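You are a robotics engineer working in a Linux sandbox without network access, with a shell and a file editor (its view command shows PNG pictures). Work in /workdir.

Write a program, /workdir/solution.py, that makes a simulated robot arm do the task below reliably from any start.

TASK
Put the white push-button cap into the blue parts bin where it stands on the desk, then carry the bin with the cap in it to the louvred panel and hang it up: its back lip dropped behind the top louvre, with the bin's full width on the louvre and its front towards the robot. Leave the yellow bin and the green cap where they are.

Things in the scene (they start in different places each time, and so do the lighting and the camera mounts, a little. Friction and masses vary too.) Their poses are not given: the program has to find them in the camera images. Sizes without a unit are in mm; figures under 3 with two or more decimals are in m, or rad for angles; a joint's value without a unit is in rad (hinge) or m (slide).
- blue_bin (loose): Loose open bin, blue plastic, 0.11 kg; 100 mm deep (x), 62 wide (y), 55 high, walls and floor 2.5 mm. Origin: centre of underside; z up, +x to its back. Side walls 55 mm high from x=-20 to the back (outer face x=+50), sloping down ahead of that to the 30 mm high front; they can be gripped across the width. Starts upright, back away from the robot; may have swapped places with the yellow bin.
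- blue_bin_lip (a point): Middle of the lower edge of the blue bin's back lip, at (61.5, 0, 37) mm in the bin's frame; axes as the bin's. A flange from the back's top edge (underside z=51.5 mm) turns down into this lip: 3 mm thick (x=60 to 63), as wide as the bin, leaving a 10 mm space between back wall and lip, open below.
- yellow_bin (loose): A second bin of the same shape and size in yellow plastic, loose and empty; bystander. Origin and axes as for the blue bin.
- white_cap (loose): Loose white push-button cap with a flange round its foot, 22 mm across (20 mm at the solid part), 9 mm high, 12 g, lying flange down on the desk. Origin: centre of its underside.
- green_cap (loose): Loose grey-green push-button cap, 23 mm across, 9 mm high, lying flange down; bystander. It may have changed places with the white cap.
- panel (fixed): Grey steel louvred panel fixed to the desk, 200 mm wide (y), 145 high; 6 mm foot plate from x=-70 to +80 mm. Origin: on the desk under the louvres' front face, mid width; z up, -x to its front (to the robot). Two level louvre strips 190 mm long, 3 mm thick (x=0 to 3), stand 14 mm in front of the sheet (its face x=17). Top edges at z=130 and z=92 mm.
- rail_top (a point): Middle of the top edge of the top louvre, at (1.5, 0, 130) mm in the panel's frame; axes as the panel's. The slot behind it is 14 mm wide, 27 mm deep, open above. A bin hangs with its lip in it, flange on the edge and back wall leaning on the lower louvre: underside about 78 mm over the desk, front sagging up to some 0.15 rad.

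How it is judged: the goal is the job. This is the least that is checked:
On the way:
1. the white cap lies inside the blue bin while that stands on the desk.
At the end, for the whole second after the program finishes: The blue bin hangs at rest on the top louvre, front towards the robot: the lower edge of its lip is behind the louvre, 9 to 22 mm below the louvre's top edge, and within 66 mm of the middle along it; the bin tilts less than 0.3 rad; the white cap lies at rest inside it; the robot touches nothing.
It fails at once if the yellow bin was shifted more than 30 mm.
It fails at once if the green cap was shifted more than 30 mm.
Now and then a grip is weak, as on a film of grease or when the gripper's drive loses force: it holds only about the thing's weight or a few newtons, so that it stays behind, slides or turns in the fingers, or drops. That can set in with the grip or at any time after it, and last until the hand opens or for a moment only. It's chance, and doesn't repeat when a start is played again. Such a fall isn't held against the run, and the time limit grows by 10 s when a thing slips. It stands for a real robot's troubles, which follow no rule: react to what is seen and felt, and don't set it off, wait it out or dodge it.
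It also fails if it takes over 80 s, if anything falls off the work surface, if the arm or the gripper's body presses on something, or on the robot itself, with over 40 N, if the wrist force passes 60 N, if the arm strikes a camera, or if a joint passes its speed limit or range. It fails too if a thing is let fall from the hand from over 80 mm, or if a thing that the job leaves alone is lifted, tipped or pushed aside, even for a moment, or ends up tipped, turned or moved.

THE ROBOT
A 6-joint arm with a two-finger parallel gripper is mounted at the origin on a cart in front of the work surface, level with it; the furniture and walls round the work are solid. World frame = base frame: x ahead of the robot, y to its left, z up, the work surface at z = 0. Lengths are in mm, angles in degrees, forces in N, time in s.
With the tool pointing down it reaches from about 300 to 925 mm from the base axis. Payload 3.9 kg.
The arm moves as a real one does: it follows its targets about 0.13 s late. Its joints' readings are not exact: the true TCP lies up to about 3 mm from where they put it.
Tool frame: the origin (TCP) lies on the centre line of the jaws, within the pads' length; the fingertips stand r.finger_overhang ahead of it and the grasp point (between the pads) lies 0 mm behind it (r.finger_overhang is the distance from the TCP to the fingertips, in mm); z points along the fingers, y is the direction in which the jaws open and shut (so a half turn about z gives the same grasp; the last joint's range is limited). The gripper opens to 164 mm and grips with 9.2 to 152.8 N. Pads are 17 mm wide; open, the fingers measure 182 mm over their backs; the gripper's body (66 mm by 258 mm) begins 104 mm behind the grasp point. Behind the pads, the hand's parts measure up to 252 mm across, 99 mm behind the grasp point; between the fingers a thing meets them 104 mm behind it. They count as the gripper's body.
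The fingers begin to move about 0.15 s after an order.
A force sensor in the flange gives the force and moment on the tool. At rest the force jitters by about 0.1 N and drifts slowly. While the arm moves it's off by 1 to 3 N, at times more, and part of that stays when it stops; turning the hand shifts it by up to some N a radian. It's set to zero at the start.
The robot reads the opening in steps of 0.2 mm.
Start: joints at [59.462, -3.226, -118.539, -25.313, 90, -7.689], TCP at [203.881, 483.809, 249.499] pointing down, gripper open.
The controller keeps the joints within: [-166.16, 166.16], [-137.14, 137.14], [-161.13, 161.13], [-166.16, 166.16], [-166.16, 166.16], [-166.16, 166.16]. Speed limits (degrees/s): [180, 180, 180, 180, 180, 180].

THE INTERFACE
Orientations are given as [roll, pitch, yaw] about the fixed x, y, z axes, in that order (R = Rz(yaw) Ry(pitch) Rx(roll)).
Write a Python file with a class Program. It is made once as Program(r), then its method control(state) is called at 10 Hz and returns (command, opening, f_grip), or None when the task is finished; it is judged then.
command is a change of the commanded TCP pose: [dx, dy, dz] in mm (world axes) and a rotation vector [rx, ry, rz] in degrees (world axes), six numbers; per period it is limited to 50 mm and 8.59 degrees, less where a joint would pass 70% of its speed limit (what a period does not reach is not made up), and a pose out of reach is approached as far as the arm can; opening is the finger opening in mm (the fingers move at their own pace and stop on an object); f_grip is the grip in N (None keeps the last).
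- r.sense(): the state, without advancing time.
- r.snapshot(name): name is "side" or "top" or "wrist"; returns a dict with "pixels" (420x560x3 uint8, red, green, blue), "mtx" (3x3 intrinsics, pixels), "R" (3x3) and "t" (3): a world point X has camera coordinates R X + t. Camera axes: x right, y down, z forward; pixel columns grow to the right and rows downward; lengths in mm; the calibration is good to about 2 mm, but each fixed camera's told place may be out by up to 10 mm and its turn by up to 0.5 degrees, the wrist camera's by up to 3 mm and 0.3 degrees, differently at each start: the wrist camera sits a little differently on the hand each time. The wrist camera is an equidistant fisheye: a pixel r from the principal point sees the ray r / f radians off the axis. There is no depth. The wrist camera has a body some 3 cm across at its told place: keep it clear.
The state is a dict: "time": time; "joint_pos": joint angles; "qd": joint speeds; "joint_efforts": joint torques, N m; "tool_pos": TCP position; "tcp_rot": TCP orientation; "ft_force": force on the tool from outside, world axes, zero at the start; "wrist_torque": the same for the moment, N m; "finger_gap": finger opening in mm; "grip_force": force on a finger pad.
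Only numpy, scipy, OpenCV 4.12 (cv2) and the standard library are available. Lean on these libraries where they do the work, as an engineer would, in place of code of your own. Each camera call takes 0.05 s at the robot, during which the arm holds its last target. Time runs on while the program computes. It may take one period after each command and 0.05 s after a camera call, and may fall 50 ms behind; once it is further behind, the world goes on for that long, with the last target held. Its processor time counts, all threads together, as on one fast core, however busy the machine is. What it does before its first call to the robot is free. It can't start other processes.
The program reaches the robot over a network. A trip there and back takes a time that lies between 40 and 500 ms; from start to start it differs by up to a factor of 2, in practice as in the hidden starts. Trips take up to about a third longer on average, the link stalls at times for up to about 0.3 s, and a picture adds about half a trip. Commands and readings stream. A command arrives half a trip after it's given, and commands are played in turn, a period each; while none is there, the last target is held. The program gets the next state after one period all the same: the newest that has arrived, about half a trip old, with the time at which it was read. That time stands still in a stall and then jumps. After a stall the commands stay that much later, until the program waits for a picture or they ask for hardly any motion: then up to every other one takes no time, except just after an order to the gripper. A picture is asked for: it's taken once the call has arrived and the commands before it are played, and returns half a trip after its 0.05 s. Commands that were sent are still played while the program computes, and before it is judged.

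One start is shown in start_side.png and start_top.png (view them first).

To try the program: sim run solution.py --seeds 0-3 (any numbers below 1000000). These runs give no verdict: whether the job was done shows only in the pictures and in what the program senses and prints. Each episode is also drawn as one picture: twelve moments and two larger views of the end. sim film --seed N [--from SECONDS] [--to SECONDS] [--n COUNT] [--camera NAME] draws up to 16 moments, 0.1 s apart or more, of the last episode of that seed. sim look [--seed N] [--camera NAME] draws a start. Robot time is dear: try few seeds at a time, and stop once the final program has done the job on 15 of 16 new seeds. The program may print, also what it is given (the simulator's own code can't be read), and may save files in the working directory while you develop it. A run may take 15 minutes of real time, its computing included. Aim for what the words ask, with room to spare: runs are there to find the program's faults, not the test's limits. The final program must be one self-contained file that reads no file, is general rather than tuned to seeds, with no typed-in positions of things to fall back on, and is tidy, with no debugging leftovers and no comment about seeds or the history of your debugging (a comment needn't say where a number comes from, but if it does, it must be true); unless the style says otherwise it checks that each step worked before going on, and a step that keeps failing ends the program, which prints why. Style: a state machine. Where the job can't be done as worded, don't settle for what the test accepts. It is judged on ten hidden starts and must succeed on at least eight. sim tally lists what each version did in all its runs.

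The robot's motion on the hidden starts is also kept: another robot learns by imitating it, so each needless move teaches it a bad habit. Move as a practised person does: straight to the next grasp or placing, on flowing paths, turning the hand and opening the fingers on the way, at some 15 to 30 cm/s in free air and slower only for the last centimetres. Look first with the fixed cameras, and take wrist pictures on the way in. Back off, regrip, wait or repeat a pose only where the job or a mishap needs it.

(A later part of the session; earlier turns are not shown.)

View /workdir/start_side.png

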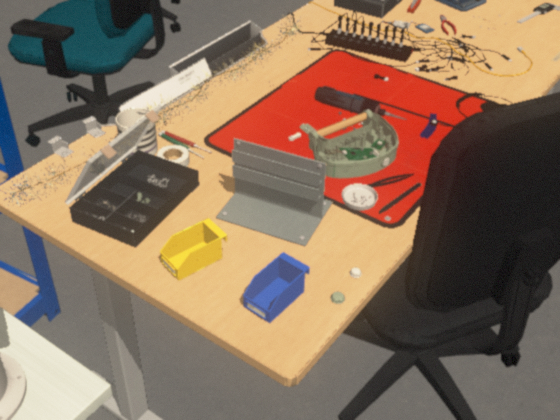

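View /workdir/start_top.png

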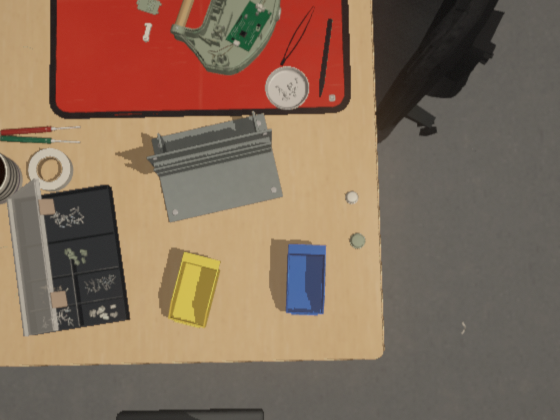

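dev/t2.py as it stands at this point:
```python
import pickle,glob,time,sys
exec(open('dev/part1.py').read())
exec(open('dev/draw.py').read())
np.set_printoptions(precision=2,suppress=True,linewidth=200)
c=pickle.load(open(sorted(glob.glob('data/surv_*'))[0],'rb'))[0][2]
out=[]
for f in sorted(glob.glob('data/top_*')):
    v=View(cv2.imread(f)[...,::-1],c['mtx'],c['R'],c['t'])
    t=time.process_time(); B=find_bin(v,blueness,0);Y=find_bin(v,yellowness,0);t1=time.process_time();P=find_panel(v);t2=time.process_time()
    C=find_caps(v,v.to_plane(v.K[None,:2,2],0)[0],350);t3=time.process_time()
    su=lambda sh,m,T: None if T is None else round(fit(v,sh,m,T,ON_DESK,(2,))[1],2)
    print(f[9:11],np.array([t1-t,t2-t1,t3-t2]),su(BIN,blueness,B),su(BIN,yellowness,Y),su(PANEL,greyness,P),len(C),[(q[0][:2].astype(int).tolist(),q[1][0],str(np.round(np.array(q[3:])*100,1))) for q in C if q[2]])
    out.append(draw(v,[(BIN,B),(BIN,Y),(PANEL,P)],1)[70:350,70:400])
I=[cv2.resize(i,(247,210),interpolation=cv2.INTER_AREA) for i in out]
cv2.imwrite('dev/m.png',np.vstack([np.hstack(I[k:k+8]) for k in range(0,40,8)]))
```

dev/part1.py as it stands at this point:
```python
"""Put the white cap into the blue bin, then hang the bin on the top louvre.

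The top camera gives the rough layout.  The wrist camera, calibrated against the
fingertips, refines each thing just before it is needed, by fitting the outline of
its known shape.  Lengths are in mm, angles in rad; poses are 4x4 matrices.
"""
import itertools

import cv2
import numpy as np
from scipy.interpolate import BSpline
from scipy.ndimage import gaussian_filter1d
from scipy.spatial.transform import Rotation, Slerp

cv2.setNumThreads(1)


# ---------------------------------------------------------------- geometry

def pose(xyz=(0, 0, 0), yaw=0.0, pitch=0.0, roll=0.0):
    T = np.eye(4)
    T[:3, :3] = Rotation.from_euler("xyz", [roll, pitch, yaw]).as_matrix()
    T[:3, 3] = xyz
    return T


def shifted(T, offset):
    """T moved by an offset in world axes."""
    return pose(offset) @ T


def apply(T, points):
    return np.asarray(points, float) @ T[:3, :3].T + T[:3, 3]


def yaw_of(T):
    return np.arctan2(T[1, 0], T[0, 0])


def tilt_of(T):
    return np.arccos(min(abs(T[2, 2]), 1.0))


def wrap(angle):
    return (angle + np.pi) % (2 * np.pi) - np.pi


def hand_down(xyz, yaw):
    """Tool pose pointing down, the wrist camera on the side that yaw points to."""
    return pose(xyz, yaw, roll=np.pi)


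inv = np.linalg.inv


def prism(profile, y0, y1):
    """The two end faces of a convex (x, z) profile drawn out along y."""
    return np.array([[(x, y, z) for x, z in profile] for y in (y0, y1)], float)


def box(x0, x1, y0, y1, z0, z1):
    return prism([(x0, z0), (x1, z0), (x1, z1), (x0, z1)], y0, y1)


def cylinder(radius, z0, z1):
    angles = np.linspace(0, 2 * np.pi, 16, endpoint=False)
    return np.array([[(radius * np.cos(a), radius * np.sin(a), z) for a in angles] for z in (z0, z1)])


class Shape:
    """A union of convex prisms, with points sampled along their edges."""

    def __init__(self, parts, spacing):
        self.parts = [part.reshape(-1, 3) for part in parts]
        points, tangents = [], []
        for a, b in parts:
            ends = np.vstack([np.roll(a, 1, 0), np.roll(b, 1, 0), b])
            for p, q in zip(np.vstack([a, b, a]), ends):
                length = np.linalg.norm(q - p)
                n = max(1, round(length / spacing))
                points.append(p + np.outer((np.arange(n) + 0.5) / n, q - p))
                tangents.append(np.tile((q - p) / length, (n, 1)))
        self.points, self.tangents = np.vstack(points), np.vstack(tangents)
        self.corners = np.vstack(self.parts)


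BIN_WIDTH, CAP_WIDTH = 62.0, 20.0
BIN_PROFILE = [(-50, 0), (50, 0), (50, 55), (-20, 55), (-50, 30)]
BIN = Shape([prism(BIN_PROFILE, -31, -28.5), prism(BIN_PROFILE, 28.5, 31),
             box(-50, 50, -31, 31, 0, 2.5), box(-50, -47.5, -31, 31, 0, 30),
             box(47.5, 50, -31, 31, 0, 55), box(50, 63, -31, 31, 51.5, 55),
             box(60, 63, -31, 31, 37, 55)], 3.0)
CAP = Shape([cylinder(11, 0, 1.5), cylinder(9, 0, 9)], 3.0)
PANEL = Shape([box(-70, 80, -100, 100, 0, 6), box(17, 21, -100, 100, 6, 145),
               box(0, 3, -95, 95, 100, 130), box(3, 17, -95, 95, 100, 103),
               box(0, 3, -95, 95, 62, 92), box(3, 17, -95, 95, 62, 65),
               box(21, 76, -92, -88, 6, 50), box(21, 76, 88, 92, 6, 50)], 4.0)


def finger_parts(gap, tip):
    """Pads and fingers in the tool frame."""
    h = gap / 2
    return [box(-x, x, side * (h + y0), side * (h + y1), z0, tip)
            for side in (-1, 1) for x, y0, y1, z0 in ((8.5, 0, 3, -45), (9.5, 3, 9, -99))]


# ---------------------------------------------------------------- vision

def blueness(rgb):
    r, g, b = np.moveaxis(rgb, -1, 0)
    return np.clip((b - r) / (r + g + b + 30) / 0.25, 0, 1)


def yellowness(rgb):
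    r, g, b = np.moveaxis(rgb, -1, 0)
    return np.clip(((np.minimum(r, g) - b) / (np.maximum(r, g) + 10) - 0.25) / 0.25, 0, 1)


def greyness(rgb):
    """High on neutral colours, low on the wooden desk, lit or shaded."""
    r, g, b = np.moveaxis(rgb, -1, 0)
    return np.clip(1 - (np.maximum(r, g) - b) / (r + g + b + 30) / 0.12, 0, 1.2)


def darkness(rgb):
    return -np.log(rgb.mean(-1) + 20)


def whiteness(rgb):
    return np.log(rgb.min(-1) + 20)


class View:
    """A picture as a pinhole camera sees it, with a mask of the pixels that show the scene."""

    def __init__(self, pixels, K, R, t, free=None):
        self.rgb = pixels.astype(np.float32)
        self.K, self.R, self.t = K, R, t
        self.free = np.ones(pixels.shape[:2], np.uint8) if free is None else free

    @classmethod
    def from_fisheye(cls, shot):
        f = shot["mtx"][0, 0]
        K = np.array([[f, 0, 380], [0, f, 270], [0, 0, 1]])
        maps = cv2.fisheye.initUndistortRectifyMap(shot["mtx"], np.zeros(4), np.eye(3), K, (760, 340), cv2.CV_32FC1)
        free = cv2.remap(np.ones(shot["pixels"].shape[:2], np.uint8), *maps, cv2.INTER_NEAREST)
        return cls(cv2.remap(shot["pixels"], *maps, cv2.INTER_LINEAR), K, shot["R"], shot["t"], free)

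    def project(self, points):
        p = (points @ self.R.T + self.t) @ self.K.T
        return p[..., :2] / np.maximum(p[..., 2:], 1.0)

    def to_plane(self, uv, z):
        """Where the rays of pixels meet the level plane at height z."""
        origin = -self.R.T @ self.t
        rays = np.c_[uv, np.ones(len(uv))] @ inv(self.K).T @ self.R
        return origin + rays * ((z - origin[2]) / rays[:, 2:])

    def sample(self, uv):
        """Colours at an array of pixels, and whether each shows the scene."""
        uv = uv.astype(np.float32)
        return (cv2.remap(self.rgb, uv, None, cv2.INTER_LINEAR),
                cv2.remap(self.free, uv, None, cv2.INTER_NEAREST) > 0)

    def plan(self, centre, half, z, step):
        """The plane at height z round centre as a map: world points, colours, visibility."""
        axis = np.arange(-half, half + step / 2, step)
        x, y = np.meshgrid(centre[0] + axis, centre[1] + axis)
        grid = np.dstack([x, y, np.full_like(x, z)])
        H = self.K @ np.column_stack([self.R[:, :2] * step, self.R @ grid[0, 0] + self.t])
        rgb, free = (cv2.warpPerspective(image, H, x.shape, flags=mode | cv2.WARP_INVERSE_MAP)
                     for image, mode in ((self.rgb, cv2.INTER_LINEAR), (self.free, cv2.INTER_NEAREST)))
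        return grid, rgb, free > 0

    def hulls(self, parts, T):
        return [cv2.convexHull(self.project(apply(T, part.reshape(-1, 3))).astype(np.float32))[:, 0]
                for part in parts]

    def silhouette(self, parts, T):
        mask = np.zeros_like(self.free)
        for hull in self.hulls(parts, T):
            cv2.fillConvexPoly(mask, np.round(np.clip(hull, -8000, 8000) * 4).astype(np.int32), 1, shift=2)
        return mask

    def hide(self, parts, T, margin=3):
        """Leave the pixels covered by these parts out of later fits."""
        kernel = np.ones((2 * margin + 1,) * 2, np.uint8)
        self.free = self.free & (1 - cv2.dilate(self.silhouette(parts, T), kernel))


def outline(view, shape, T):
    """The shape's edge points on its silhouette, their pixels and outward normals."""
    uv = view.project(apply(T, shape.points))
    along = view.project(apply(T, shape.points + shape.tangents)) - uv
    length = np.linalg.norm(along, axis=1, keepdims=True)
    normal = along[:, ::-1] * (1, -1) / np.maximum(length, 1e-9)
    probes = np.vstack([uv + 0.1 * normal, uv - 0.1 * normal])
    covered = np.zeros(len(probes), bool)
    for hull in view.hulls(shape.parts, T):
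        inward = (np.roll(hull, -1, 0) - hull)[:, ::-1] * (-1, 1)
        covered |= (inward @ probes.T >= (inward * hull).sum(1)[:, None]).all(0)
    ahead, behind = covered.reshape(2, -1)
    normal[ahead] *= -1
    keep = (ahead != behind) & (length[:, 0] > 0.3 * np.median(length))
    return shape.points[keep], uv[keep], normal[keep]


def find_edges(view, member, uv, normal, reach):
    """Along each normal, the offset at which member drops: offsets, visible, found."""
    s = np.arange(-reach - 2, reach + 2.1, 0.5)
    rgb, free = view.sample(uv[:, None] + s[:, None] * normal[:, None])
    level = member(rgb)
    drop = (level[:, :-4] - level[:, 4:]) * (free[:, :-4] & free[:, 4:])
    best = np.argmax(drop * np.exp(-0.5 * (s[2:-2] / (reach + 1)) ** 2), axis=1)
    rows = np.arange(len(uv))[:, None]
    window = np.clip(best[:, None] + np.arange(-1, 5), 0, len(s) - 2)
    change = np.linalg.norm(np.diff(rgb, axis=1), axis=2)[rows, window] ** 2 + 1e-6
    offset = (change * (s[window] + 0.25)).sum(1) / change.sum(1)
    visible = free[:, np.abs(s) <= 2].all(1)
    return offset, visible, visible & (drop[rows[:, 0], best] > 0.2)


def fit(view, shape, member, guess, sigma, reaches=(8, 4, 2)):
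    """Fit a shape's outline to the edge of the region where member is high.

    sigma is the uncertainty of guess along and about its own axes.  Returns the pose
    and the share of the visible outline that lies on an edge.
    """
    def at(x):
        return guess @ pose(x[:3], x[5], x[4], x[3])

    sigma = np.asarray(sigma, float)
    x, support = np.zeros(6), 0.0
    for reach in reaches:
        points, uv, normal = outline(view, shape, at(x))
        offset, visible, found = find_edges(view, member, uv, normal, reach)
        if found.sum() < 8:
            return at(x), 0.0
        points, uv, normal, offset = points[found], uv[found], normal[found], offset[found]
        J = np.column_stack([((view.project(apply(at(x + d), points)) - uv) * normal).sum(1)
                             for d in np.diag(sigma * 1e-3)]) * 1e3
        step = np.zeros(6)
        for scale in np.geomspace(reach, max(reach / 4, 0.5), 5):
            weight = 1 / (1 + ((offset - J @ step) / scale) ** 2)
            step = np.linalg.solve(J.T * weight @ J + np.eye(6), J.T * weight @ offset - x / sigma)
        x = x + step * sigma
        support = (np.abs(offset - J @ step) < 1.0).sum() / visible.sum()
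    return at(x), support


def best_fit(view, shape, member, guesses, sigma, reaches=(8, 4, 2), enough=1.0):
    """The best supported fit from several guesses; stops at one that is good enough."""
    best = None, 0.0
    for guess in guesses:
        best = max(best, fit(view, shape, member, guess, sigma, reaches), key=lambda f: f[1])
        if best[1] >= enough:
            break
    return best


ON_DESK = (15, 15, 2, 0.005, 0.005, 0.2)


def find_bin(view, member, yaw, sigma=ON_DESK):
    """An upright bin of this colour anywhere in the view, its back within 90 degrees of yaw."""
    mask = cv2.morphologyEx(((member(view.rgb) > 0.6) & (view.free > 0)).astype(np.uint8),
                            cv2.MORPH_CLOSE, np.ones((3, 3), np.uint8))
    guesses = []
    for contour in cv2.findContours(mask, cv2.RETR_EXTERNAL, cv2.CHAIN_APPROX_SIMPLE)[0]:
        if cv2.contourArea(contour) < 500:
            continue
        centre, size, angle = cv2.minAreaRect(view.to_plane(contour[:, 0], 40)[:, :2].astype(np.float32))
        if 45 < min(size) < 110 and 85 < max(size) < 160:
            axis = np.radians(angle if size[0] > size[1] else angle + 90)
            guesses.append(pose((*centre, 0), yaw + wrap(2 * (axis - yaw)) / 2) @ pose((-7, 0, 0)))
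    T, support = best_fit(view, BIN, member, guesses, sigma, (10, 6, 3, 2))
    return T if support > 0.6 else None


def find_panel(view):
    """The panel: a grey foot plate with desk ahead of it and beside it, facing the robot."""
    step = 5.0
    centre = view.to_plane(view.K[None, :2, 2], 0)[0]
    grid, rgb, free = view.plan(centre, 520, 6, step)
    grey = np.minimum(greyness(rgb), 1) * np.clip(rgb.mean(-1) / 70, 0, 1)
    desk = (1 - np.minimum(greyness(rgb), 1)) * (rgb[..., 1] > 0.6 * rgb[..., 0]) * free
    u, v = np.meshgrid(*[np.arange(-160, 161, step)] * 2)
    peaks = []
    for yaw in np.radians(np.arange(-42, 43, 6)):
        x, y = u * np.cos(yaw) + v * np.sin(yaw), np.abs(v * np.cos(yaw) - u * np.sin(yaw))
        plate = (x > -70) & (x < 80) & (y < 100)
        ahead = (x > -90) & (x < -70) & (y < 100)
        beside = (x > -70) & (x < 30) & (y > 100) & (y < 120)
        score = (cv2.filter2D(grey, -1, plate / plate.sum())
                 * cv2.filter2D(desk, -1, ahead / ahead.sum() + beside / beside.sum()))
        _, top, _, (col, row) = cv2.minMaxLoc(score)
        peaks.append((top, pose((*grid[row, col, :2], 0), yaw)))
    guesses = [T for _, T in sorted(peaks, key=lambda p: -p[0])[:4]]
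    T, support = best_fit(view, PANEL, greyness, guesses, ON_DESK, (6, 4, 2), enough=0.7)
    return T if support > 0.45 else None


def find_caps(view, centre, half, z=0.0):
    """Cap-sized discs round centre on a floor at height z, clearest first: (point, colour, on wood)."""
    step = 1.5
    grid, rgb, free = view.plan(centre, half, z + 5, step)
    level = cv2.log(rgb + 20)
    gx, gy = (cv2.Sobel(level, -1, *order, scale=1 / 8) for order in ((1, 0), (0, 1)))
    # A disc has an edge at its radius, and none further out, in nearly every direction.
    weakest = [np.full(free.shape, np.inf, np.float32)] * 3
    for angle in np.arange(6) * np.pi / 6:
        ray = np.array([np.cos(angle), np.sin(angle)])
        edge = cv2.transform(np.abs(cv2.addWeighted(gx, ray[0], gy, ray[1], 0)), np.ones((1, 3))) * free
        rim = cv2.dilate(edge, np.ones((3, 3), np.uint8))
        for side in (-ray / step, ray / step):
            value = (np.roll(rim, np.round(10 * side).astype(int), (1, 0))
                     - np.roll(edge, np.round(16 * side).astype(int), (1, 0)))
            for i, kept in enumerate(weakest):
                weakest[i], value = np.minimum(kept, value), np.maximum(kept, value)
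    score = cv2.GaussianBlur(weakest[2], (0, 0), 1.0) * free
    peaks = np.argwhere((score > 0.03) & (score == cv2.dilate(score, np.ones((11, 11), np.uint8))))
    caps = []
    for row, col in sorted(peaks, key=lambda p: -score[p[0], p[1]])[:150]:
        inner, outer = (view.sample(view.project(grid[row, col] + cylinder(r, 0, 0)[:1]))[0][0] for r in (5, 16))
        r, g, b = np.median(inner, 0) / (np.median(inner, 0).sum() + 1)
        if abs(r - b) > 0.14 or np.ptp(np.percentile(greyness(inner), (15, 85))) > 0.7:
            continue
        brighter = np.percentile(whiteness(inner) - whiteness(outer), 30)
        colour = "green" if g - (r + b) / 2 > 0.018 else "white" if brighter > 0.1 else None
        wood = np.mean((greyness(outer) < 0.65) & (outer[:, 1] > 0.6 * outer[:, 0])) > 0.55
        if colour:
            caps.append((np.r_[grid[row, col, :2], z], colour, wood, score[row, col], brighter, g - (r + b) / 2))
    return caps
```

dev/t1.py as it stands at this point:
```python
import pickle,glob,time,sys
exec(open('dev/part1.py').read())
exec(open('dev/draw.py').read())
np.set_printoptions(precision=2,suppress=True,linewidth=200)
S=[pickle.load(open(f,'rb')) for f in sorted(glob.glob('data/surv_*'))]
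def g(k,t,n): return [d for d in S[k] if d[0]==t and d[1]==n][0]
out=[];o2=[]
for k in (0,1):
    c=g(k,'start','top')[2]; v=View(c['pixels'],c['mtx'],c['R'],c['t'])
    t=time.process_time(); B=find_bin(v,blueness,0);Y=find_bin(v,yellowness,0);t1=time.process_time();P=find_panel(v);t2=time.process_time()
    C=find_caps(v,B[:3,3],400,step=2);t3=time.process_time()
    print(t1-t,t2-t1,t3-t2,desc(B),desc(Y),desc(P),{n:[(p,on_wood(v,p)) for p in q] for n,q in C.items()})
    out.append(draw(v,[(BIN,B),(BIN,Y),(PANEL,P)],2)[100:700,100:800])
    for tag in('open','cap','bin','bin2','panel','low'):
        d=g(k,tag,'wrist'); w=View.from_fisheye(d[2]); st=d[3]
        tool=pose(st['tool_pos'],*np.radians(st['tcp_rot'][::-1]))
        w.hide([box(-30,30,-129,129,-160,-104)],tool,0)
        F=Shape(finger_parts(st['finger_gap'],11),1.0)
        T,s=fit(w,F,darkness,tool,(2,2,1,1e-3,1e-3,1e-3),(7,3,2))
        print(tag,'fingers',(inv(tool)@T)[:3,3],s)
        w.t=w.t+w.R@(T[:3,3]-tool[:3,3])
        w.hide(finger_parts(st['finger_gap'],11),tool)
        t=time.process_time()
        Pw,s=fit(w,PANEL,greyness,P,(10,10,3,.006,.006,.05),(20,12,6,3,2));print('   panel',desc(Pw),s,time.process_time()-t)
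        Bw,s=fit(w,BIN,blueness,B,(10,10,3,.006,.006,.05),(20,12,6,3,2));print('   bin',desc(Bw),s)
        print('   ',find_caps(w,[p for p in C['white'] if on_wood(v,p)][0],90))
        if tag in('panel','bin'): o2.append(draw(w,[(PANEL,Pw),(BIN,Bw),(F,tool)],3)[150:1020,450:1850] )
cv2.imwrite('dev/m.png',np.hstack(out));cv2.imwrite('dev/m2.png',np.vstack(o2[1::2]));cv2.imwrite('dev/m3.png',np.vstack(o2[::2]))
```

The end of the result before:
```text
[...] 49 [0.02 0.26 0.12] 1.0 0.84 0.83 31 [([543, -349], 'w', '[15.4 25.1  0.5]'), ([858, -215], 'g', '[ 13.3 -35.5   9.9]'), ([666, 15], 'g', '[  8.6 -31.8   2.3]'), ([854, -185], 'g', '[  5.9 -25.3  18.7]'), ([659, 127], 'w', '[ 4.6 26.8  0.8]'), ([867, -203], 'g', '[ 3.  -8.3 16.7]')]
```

```bash
cd /workdir; python3 - <<'E'
s=open('dev/part1.py').read()
a=s.index("    caps = []\n")
s=s[:a]+'''    rough = cv2.transform(np.abs(gx) + np.abs(gy), np.ones((1, 3)))
    ring = cylinder(1, 0, 0)[0]
    caps = []
    for row, col in sorted(peaks, key=lambda p: -score[p[0], p[1]])[:200]:
        around = np.round(np.vstack([16 * ring, 21 * ring])[:, :2] / step + (col, row)).astype(int)
        clutter = np.median(rough[tuple(np.clip(around, 0, len(rough) - 1).T[::-1])])
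        inner, outer = view.sample(view.project(grid[row, col] + [5 * ring, 16 * ring]))[0]
        colour = np.median(inner, 0)
        if np.ptp(colour) < 0.16 * colour.sum():
            caps.append(Disc(np.r_[grid[row, col, :2], z], score[row, col] - clutter,
                             np.median(whiteness(inner) - whiteness(outer)),
                             np.mean((greyness(outer) < 0.75) & (outer[:, 1] > 0.6 * outer[:, 0])) > 0.55))
    return sorted(caps, key=lambda cap: -cap.clarity)
'''
s=s.replace("import itertools\n","import itertools\nfrom collections import namedtuple\n")
s=s.replace("def find_caps","Disc = namedtuple('Disc', 'point clarity bright on_wood')\n\n\ndef find_caps")
s=s.replace("step = 5.0","step = 7.0").replace("centre, 520, 6","centre, 440, 6").replace("np.arange(-160, 161, step)","np.arange(-20, 21) * step").replace("(-42, 43, 6)","(-35, 36, 7)").replace("(6, 4, 2), enough","(8, 5, 3, 2), enough")
s=s.replace("score > 0.03","score > 0.02")
open('dev/part1.py','w').write(s)
t=open('dev/t2.py').read()
t=t.replace("c=pickle","ON_DESK=(15,15,15,.005,.005,.2)\nc=pickle").replace("[(q[0][:2].astype(int).tolist(),q[1][0],str(np.round(np.array(q[3:])*100,1))) for q in C if q[2]]","*[(q[0][:2].astype(int).tolist(),round(float(q[1])*100,1),round(float(q[2])*100)) for q in C if q[3]][:4]")
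open('dev/t2.py','w').write(t)
E
export OMP_NUM_THREADS=1 OPENBLAS_NUM_THREADS=1; python3 dev/t2.py;  python3 -c "
import cv2,numpy as np
cv2.imwrite('dev/m2.png',np.hstack([cv2.resize(cv2.imread(f'data/top_{i}.png')[150:300,300:400],None,fx=5,fy=5) for i in (15,33,20)]))"
```

View /workdir/dev/m2.png

```text
10 [0.04 0.1  0.08] 0.96 0.96 0.96 154 ([399, 84], 15.4, 8) ([389, 82], 11.2, -5) ([504, -317], 10.6, 24) ([681, -2], 6.7, -40)
11 [0.02 0.1  0.07] 0.91 0.97 0.92 173 ([455, -370], 10.4, 29) ([335, -44], 8.0, -10) ([645, -200], 7.6, 1) ([663, 6], 6.9, -16)
12 [0.02 0.09 0.07] 0.95 0.9 0.92 175 ([476, -341], 11.6, 21) ([569, -349], 5.9, -1) ([680, -134], 5.7, 6) ([684, 66], 4.6, -31)
13 [0.02 0.09 0.06] 0.98 0.98 0.96 124 ([411, 58], 12.5, 8) ([506, -350], 11.2, 25) ([701, -403], 8.0, -58) ([882, -59], 7.6, 14)
14 [0.02 0.09 0.07] 0.93 0.86 0.88 157 ([662, 7], 12.8, -20) ([554, -332], 12.8, 26) ([881, -116], 7.8, -16) ([365, 63], 7.7, -6)
15 [0.02 0.09 0.06] 0.94 0.9 0.95 141 ([695, -161], 7.8, -1) ([728, -244], 7.7, -47) ([560, -358], 4.2, 0) ([678, -403], 4.0, -54)
16 [0.02 0.11 0.07] 0.94 0.91 0.96 167 ([500, -341], 11.8, 24) ([396, 36], 5.7, -79) ([590, -14], 5.2, 3) ([363, -238], 4.9, -27)
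17 [0.02 0.1  0.06] 0.92 0.92 0.96 122 ([407, 66], 18.0, 4) ([518, -346], 12.6, 32) ([743, -46], 11.0, 61) ([881, -205], 10.7, 53)
18 [0.02 0.11 0.08] 0.93 0.88 0.94 165 ([722, -230], 13.1, -94) ([498, -346], 12.4, 30) ([722, -265], 9.1, -80) ([800, -173], 7.2, 6)
19 [0.03 0.13 0.09] 0.85 0.94 0.91 161 ([561, -335], 14.3, 26) ([393, 67], 13.5, 5) ([383, 64], 12.9, -4) ([879, -211], 10.1, 33)
20 [0.03 0.13 0.09] 0.95 0.92 0.97 138 ([386, 78], 17.4, -19) ([696, 10], 14.9, 3) ([677, 120], 12.8, -9) ([729, -221], 10.8, -35)
21 [0.03 0.13 0.08] 0.82 0.87 0.96 158 ([653, -382], 16.3, -65) ([378, 81], 12.0, 1) ([533, -317], 11.5, 28) ([677, -170], 6.8, 1)
22 [0.02 0.12 0.09] 0.89 0.95 0.96 162 ([533, -355], 11.6, 22) ([678, -43], 8.1, 5) ([467, -79], 6.7, -24) ([374, -100], 6.1, -35)
23 [0.02 0.12 0.07] 0.95 0.74 0.94 150 ([683, -451], 13.4, -91) ([405, 88], 12.1, 6) ([731, -244], 11.4, -99) ([678, -377], 10.6, -84)
24 [0.03 0.14 0.1 ] 1.0 0.94 0.97 159 ([681, -5], 9.4, -40) ([485, -353], 8.6, 16) ([572, -368], 8.1, 3) ([618, 60], 3.9, -72)
25 [0.03 0.12 0.06] 0.98 0.86 0.95 117 ([413, 82], 13.5, 12) ([402, 81], 11.8, 4) ([393, 141], 7.7, -12) ([860, -67], 7.2, 28)
26 [0.02 0.11 0.08] 0.91 0.94 0.92 163 ([659, -8], 11.6, -41) ([564, -347], 11.2, 25) ([717, -250], 8.6, -80) ([717, -229], 6.7, -39)
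27 [0.02 0.12 0.09] 0.93 0.89 0.92 153 ([509, -338], 13.3, 28) ([479, -193], 11.3, -18) ([737, -227], 6.6, -32) ([587, -182], 6.3, 1)
28 [0.03 0.12 0.09] 0.97 0.83 0.89 158 ([567, -323], 13.6, 27) ([452, -179], 8.6, -20) ([698, -124], 7.2, 0) ([369, -214], 6.6, -22)
29 [0.03 0.12 0.07] 0.96 0.88 0.94 165 ([657, -190], 14.5, -3) ([588, 136], 13.4, 2) ([881, -130], 11.0, -13) ([681, -16], 10.9, -16)
30 [0.02 0.11 0.07] 0.9 0.77 0.94 127 ([576, -353], 16.7, 29) ([708, -20], 8.4, 1) ([576, -196], 7.5, 1) ([492, -359], 6.0, 3)
31 [0.03 0.17 0.1 ] 0.94 0.87 0.87 149 ([479, -341], 13.9, 23) ([392, -218], 9.3, -44) ([807, -157], 7.2, 9) ([467, -224], 6.0, -42)
32 [0.02 0.13 0.1 ] 0.92 0.91 0.94 168 ([494, -343], 14.0, 14) ([695, 10], 8.3, 0) ([551, -353], 7.6, -1) ([663, 36], 7.2, -28)
33 [0.03 0.13 0.1 ] 0.94 0.96 0.94 167 ([879, -209], 10.3, 45) ([632, 58], 6.3, 0) ([713, 136], 5.9, -31) ([530, -364], 4.3, 5)
34 [0.03 0.12 0.1 ] 0.89 0.96 0.97 132 ([407, 67], 16.8, 6) ([495, -338], 10.6, 27) ([704, -125], 10.2, 6) ([663, -130], 9.6, -44)
35 [0.03 0.15 0.07] 0.83 0.99 0.96 131 ([398, 73], 11.1, 10) ([561, -341], 11.1, 28) ([473, -107], 7.0, -37) ([648, 19], 6.6, -29)
36 [0.02 0.12 0.09] 0.95 0.93 0.91 163 ([548, -370], 12.0, 26) ([669, -211], 10.4, 1) ([879, -139], 8.1, -25) ([722, 138], 6.5, -24)
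37 [0.03 0.11 0.08] 0.99 0.84 0.88 160 ([461, -347], 12.4, 27) ([668, 30], 6.9, -34) ([554, -368], 5.9, 1) ([441, -116], 5.3, -38)
38 [0.03 0.13 0.09] 0.93 0.91 0.9 145 ([474, -365], 13.6, 23) ([711, -247], 9.1, -43) ([473, -134], 9.0, -18) ([656, -19], 7.8, -34)
39 [0.03 0.16 0.14] 0.98 0.94 0.96 170 ([590, -350], 11.7, 25) ([738, -248], 10.2, -51) ([695, 10], 5.7, -13) ([494, -376], 4.3, -1)
40 [0.03 0.13 0.09] 0.89 0.91 0.91 168 ([558, -359], 13.9, 29) ([717, -278], 7.7, -63) ([741, 130], 7.5, -22) ([717, -259], 7.2, -38)
41 [0.03 0.13 0.08] 0.94 0.91 0.9 129 ([528, -337], 13.2, 27) ([663, 55], 8.8, -24) ([588, 141], 5.0, 5) ([713, 139], 4.9, -24)
42 [0.02 0.11 0.07] 0.94 0.88 0.9 135 ([471, -346], 11.6, 22) ([668, 15], 6.8, -28) ([530, -332], 4.3, 4) ([704, -235], 3.8, -41)
43 [0.02 0.11 0.08] 0.99 0.95 0.9 167 ([585, -335], 11.7, 26) ([735, -244], 10.1, -63) ([735, -254], 9.9, -93) ([704, -46], 7.0, 1)
44 [0.02 0.16 0.1 ] 0.97 0.98 0.96 158 ([375, 136], 15.6, -54) ([575, -358], 12.7, 30) ([455, -230], 10.2, -2) ([671, -28], 8.8, 0)
45 [0.04 0.11 0.07] 0.93 0.99 0.92 158 ([560, -337], 12.3, 32) ([648, 30], 8.3, -32) ([681, 13], 7.8, -7) ([708, -229], 7.0, -49)
46 [0.02 0.16 0.11] 0.94 0.93 0.81 163 ([702, -44], 14.4, -37) ([489, -358], 12.7, 26) ([494, -218], 6.1, -38) ([570, -367], 4.9, 1)
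47 [0.03 0.15 0.11] 0.95 0.93 0.9 158 ([581, -347], 11.8, 29) ([737, -233], 5.8, -68) ([603, 30], 4.4, 4) ([732, 139], 4.0, -23)
48 [0.03 0.22 0.11] 0.91 0.94 0.93 160 ([369, 57], 19.5, -3) ([359, 138], 14.0, -55) ([470, -364], 12.3, 26) ([354, -50], 6.7, -31)
49 [0.04 0.13 0.11] 0.97 0.93 0.92 148 ([543, -349], 14.4, 28) ([662, -410], 7.7, -60) ([666, 15], 6.0, -19) ([485, -277], 6.0, -25)
```

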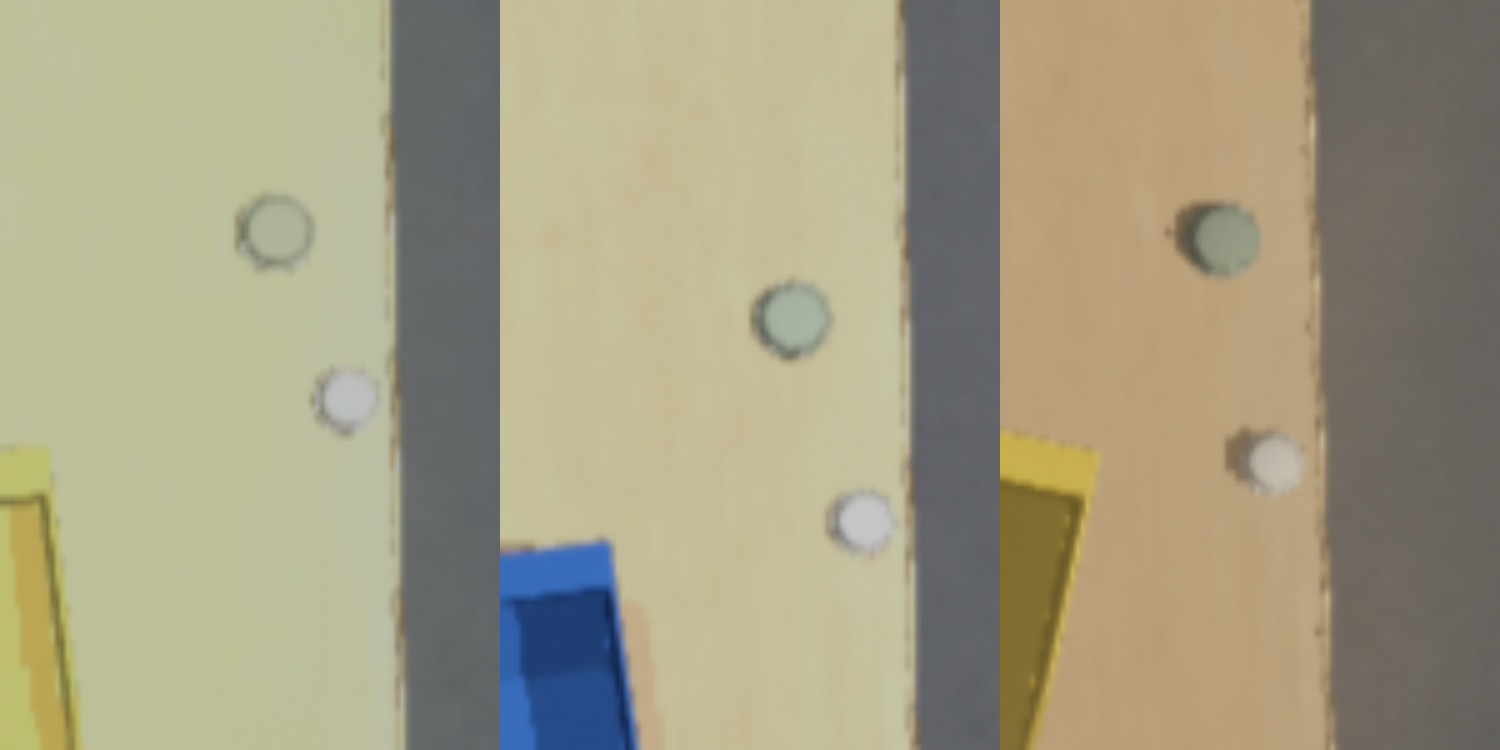

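```bash
cd /workdir; python3 - <<'E'
s=open('dev/part1.py').read()
a=s.index("Disc = namedtuple")
s=s[:a]+'''class CapFinder:
    """Looks for caps round centre on a floor at height z, in a plan view of that floor."""

    STEP = 1.5
    RAYS = cylinder(1, 0, 0)[0, :, :2]

    def __init__(self, view, centre, half, z=0.0):
        self.grid, self.rgb, self.free = view.plan(centre, half, z + 6, self.STEP)
        self.grid[..., 2] = z
        level = cv2.log(self.rgb + 20)
        gx, gy = (cv2.Sobel(level, -1, *order, scale=1 / 8) for order in ((1, 0), (0, 1)))
        self.edge = cv2.transform(cv2.magnitude(gx, gy), np.ones((1, 3)))
        self.white = cv2.GaussianBlur(whiteness(self.rgb), (0, 0), 0.6)

    def ring(self, image, radius):
        """For each direction, the image's value that far out from every point."""
        return (np.roll(image, np.round(ray * radius / self.STEP).astype(int), (0, 1)) for ray in self.RAYS)

    def share(self, mask, inner, outer):
        """For every point, the share of a band round it that the mask covers."""
        radius = np.hypot(*np.mgrid[-16:17, -16:17]) * self.STEP
        band = ((radius >= inner) & (radius <= outer)).astype(np.float32)
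        return cv2.filter2D(mask.astype(np.float32), -1, band / band.sum())

    def bare_desk(self):
        """The points that are mostly surrounded by smooth wood."""
        wood = (greyness(self.rgb) < 0.75) & (self.rgb[..., 1] > 0.6 * self.rgb[..., 0])
        return self.share(wood & (self.edge < 0.06), 14, 24) > 0.4

    def peaks(self, responses, allowed, least):
        """The points, best first, where the response exceeds least in nearly every direction."""
        weakest = [np.full(self.free.shape, np.inf, np.float32)] * 3
        for value in responses:
            for i, kept in enumerate(weakest):
                weakest[i], value = np.minimum(kept, value), np.maximum(kept, value)
        score = cv2.GaussianBlur(weakest[-1], (0, 0), 1.0)
        top = (score > least) & (score == cv2.dilate(score, np.ones((11, 11), np.uint8)))
        top &= allowed & self.free
        self.sc = np.sort(score[top])[::-1]
        return list(self.grid[top][np.argsort(-score[top])])

    def white_caps(self, allowed=True):
        r, g, b = cv2.split(cv2.blur(self.rgb, (5, 5)))
        neutral = (np.abs(r - b) < 0.14 * (r + g + b)) & (2 * g - r - b < 0.06 * (r + g + b))
        contrast = (a - b for a, b in zip(self.ring(self.white, 6), self.ring(self.white, 14)))
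        return self.peaks(contrast, neutral & allowed, 0.05)

    def green_caps(self, allowed):
        r, g, b = cv2.split(cv2.blur(self.rgb, (5, 5)))
        green = (g > r - 5) & (2 * g - r - b > 0.04 * (r + g + b)) & (g - b < 0.13 * (r + g + b))
        rim = self.ring(cv2.dilate(self.edge, np.ones((3, 3), np.uint8)), 10.5)
        return self.peaks(rim, green & allowed, 0.04)
'''
s=s.replace("from collections import namedtuple\n","")
s=s.replace("np.log(rgb.min(-1) + 20)","np.log(np.minimum.reduce(np.moveaxis(rgb, -1, 0).copy()) + 20)")
open('dev/part1.py','w').write(s)
E
cat > dev/t3.py <<'E'
import pickle,glob,time,sys
exec(open('dev/part1.py').read())
np.set_printoptions(precision=2,suppress=True,linewidth=200)
S=[pickle.load(open(f,'rb')) for f in sorted(glob.glob('data/surv_*'))]
c=S[0][0][2]
V=[(f[9:11],View(cv2.imread(f)[...,::-1],c['mtx'],c['R'],c['t'])) for f in sorted(glob.glob('data/top_*'))]
V+=[(d[0],View.from_fisheye(d[2])) for D in S for d in D if d[1]=='wrist']
for n,v in V:
    t=time.process_time()
    F=CapFinder(v,v.to_plane(v.K[None,:2,2],0)[0],400) if n.isdigit() else CapFinder(v,(560,-340),90); bare=F.bare_desk()
    W=F.white_caps(bare);ws=F.sc; G=F.green_caps(bare);gs=F.sc
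    print(n,round(time.process_time()-t,2),'W',*[(p[:2].astype(int).tolist(),round(float(s)*100)) for p,s in zip(W,ws)],'   G',*[(p[:2].astype(int).tolist(),round(float(s)*100)) for p,s in zip(G,gs)])
E
export OMP_NUM_THREADS=1 OPENBLAS_NUM_THREADS=1; python3 dev/t3.py
```

```text
10 0.21 W ([504, -319], 13)    G ([579, -339], 23)
11 0.19 W ([456, -369], 17)    G ([543, -343], 15)
12 0.11 W ([475, -345], 9)    G ([570, -349], 23)
13 0.15 W ([505, -352], 13)    G ([576, -349], 18)
14 0.12 W ([553, -336], 14)    G ([478, -361], 20)
15 0.11 W ([501, -381], 9)    G ([388, 44], 18) ([559, -358], 16) ([718, 121], 8) ([766, -459], 7) ([766, -433], 7) ([744, -417], 6) ([748, -435], 6) ([700, -406], 6)
16 0.15 W ([501, -343], 13)    G ([562, -360], 19)
17 0.13 W ([519, -346], 18) ([396, 160], 6)    G ([633, 145], 19) ([585, -370], 19) ([651, 142], 16)
18 0.14 W ([498, -346], 15)    G ([567, -355], 20)
19 0.15 W ([561, -337], 10)    G ([492, -342], 24)
20 0.14 W ([478, -355], 18)    G ([682, 188], 22) ([556, -340], 12) ([558, -328], 10)
21 0.14 W ([535, -319], 15)    G ([867, -150], 30) ([457, -325], 21)
22 0.14 W ([534, -355], 9)    G ([462, -364], 22)
23 0.13 W ([489, -334], 19) ([660, 155], 15) ([399, 193], 8)    G ([573, -322], 20)
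24 0.12 W ([486, -355], 8)    G ([571, -366], 15) ([732, 115], 12)
25 0.11 W ([501, -349], 14)    G ([577, -343], 15)
26 0.12 W ([565, -348], 12)    G ([481, -358], 23)
27 0.12 W ([510, -342], 13)    G ([570, -322], 21)
28 0.12 W ([570, -324], 14)    G ([480, -319], 21)
29 0.11 W ([480, -351], 15) ([615, 191], 9)    G ([543, -369], 23)
30 0.12 W ([579, -355], 16)    G ([493, -360], 17)
31 0.14 W ([481, -345], 11)    G ([561, -355], 18)
32 0.14 W ([495, -343], 5)    G ([552, -352], 21) ([712, 140], 10)
33 0.13 W ([459, -385], 13)    G ([531, -363], 16)
34 0.13 W ([496, -339], 14)    G ([574, -351], 18) ([700, -390], 11) ([769, -415], 5) ([753, -417], 5)
35 0.13 W ([561, -342], 15)    G ([477, -366], 19)
36 0.13 W ([549, -370], 12)    G ([486, -379], 18) ([729, -477], 7) ([745, -438], 6) ([714, -460], 6) ([699, -447], 5) ([720, -423], 5) ([726, -436], 5) ([703, -432], 5)
37 0.14 W ([462, -348], 15)    G ([555, -369], 24)
38 0.14 W ([475, -366], 13)    G ([546, -370], 22) ([661, -406], 13) ([726, -475], 7) ([756, -445], 7) ([717, -457], 6) ([676, -405], 6) ([741, -432], 5) ([739, -444], 5) ([714, -418], 5) ([726, -435], 5) ([693, -439], 5) ([546, -388], 5) ([708, -439], 5)
39 0.14 W ([591, -351], 14)    G ([493, -376], 21)
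40 0.14 W ([559, -360], 14)    G ([460, -388], 19)
41 0.14 W ([531, -337], 15) ([883, -198], 6)    G ([463, -348], 21)
42 0.12 W ([474, -346], 12)    G ([531, -333], 17) ([706, -445], 5) ([708, -408], 5) ([732, -424], 5) ([702, -427], 4)
43 0.14 W ([586, -337], 10)    G ([492, -358], 22)
44 0.14 W ([576, -358], 17)    G ([502, -358], 14)
45 0.14 W ([561, -337], 18)    G ([477, -330], 15)
46 0.14 W ([489, -360], 14)    G ([571, -367], 22)
47 0.14 W ([580, -349], 15)    G ([508, -366], 24)
48 0.14 W ([472, -366], 14)    G ([885, -192], 21) ([556, -342], 17)
49 0.13 W ([543, -352], 13)    G ([483, -351], 21)
open 0.01 W ([590, -362], 25)    G
cap 0.01 W ([590, -362], 26)    G
bin 0.01 W ([591, -362], 22)    G
bin2 0.01 W ([590, -364], 22)    G
panel 0.01 W ([588, -362], 19)    G
low 0.01 W ([588, -364], 21)    G
open 0.01 W ([594, -349], 27)    G ([531, -346], 22)
cap 0.01 W ([593, -347], 22)    G ([536, -344], 28)
bin 0.01 W ([596, -350], 21)    G ([531, -346], 19)
bin2 0.01 W ([596, -350], 21)    G ([533, -343], 21)
panel 0.01 W ([593, -349], 20)    G
low 0.01 W ([593, -349], 21)    G
```

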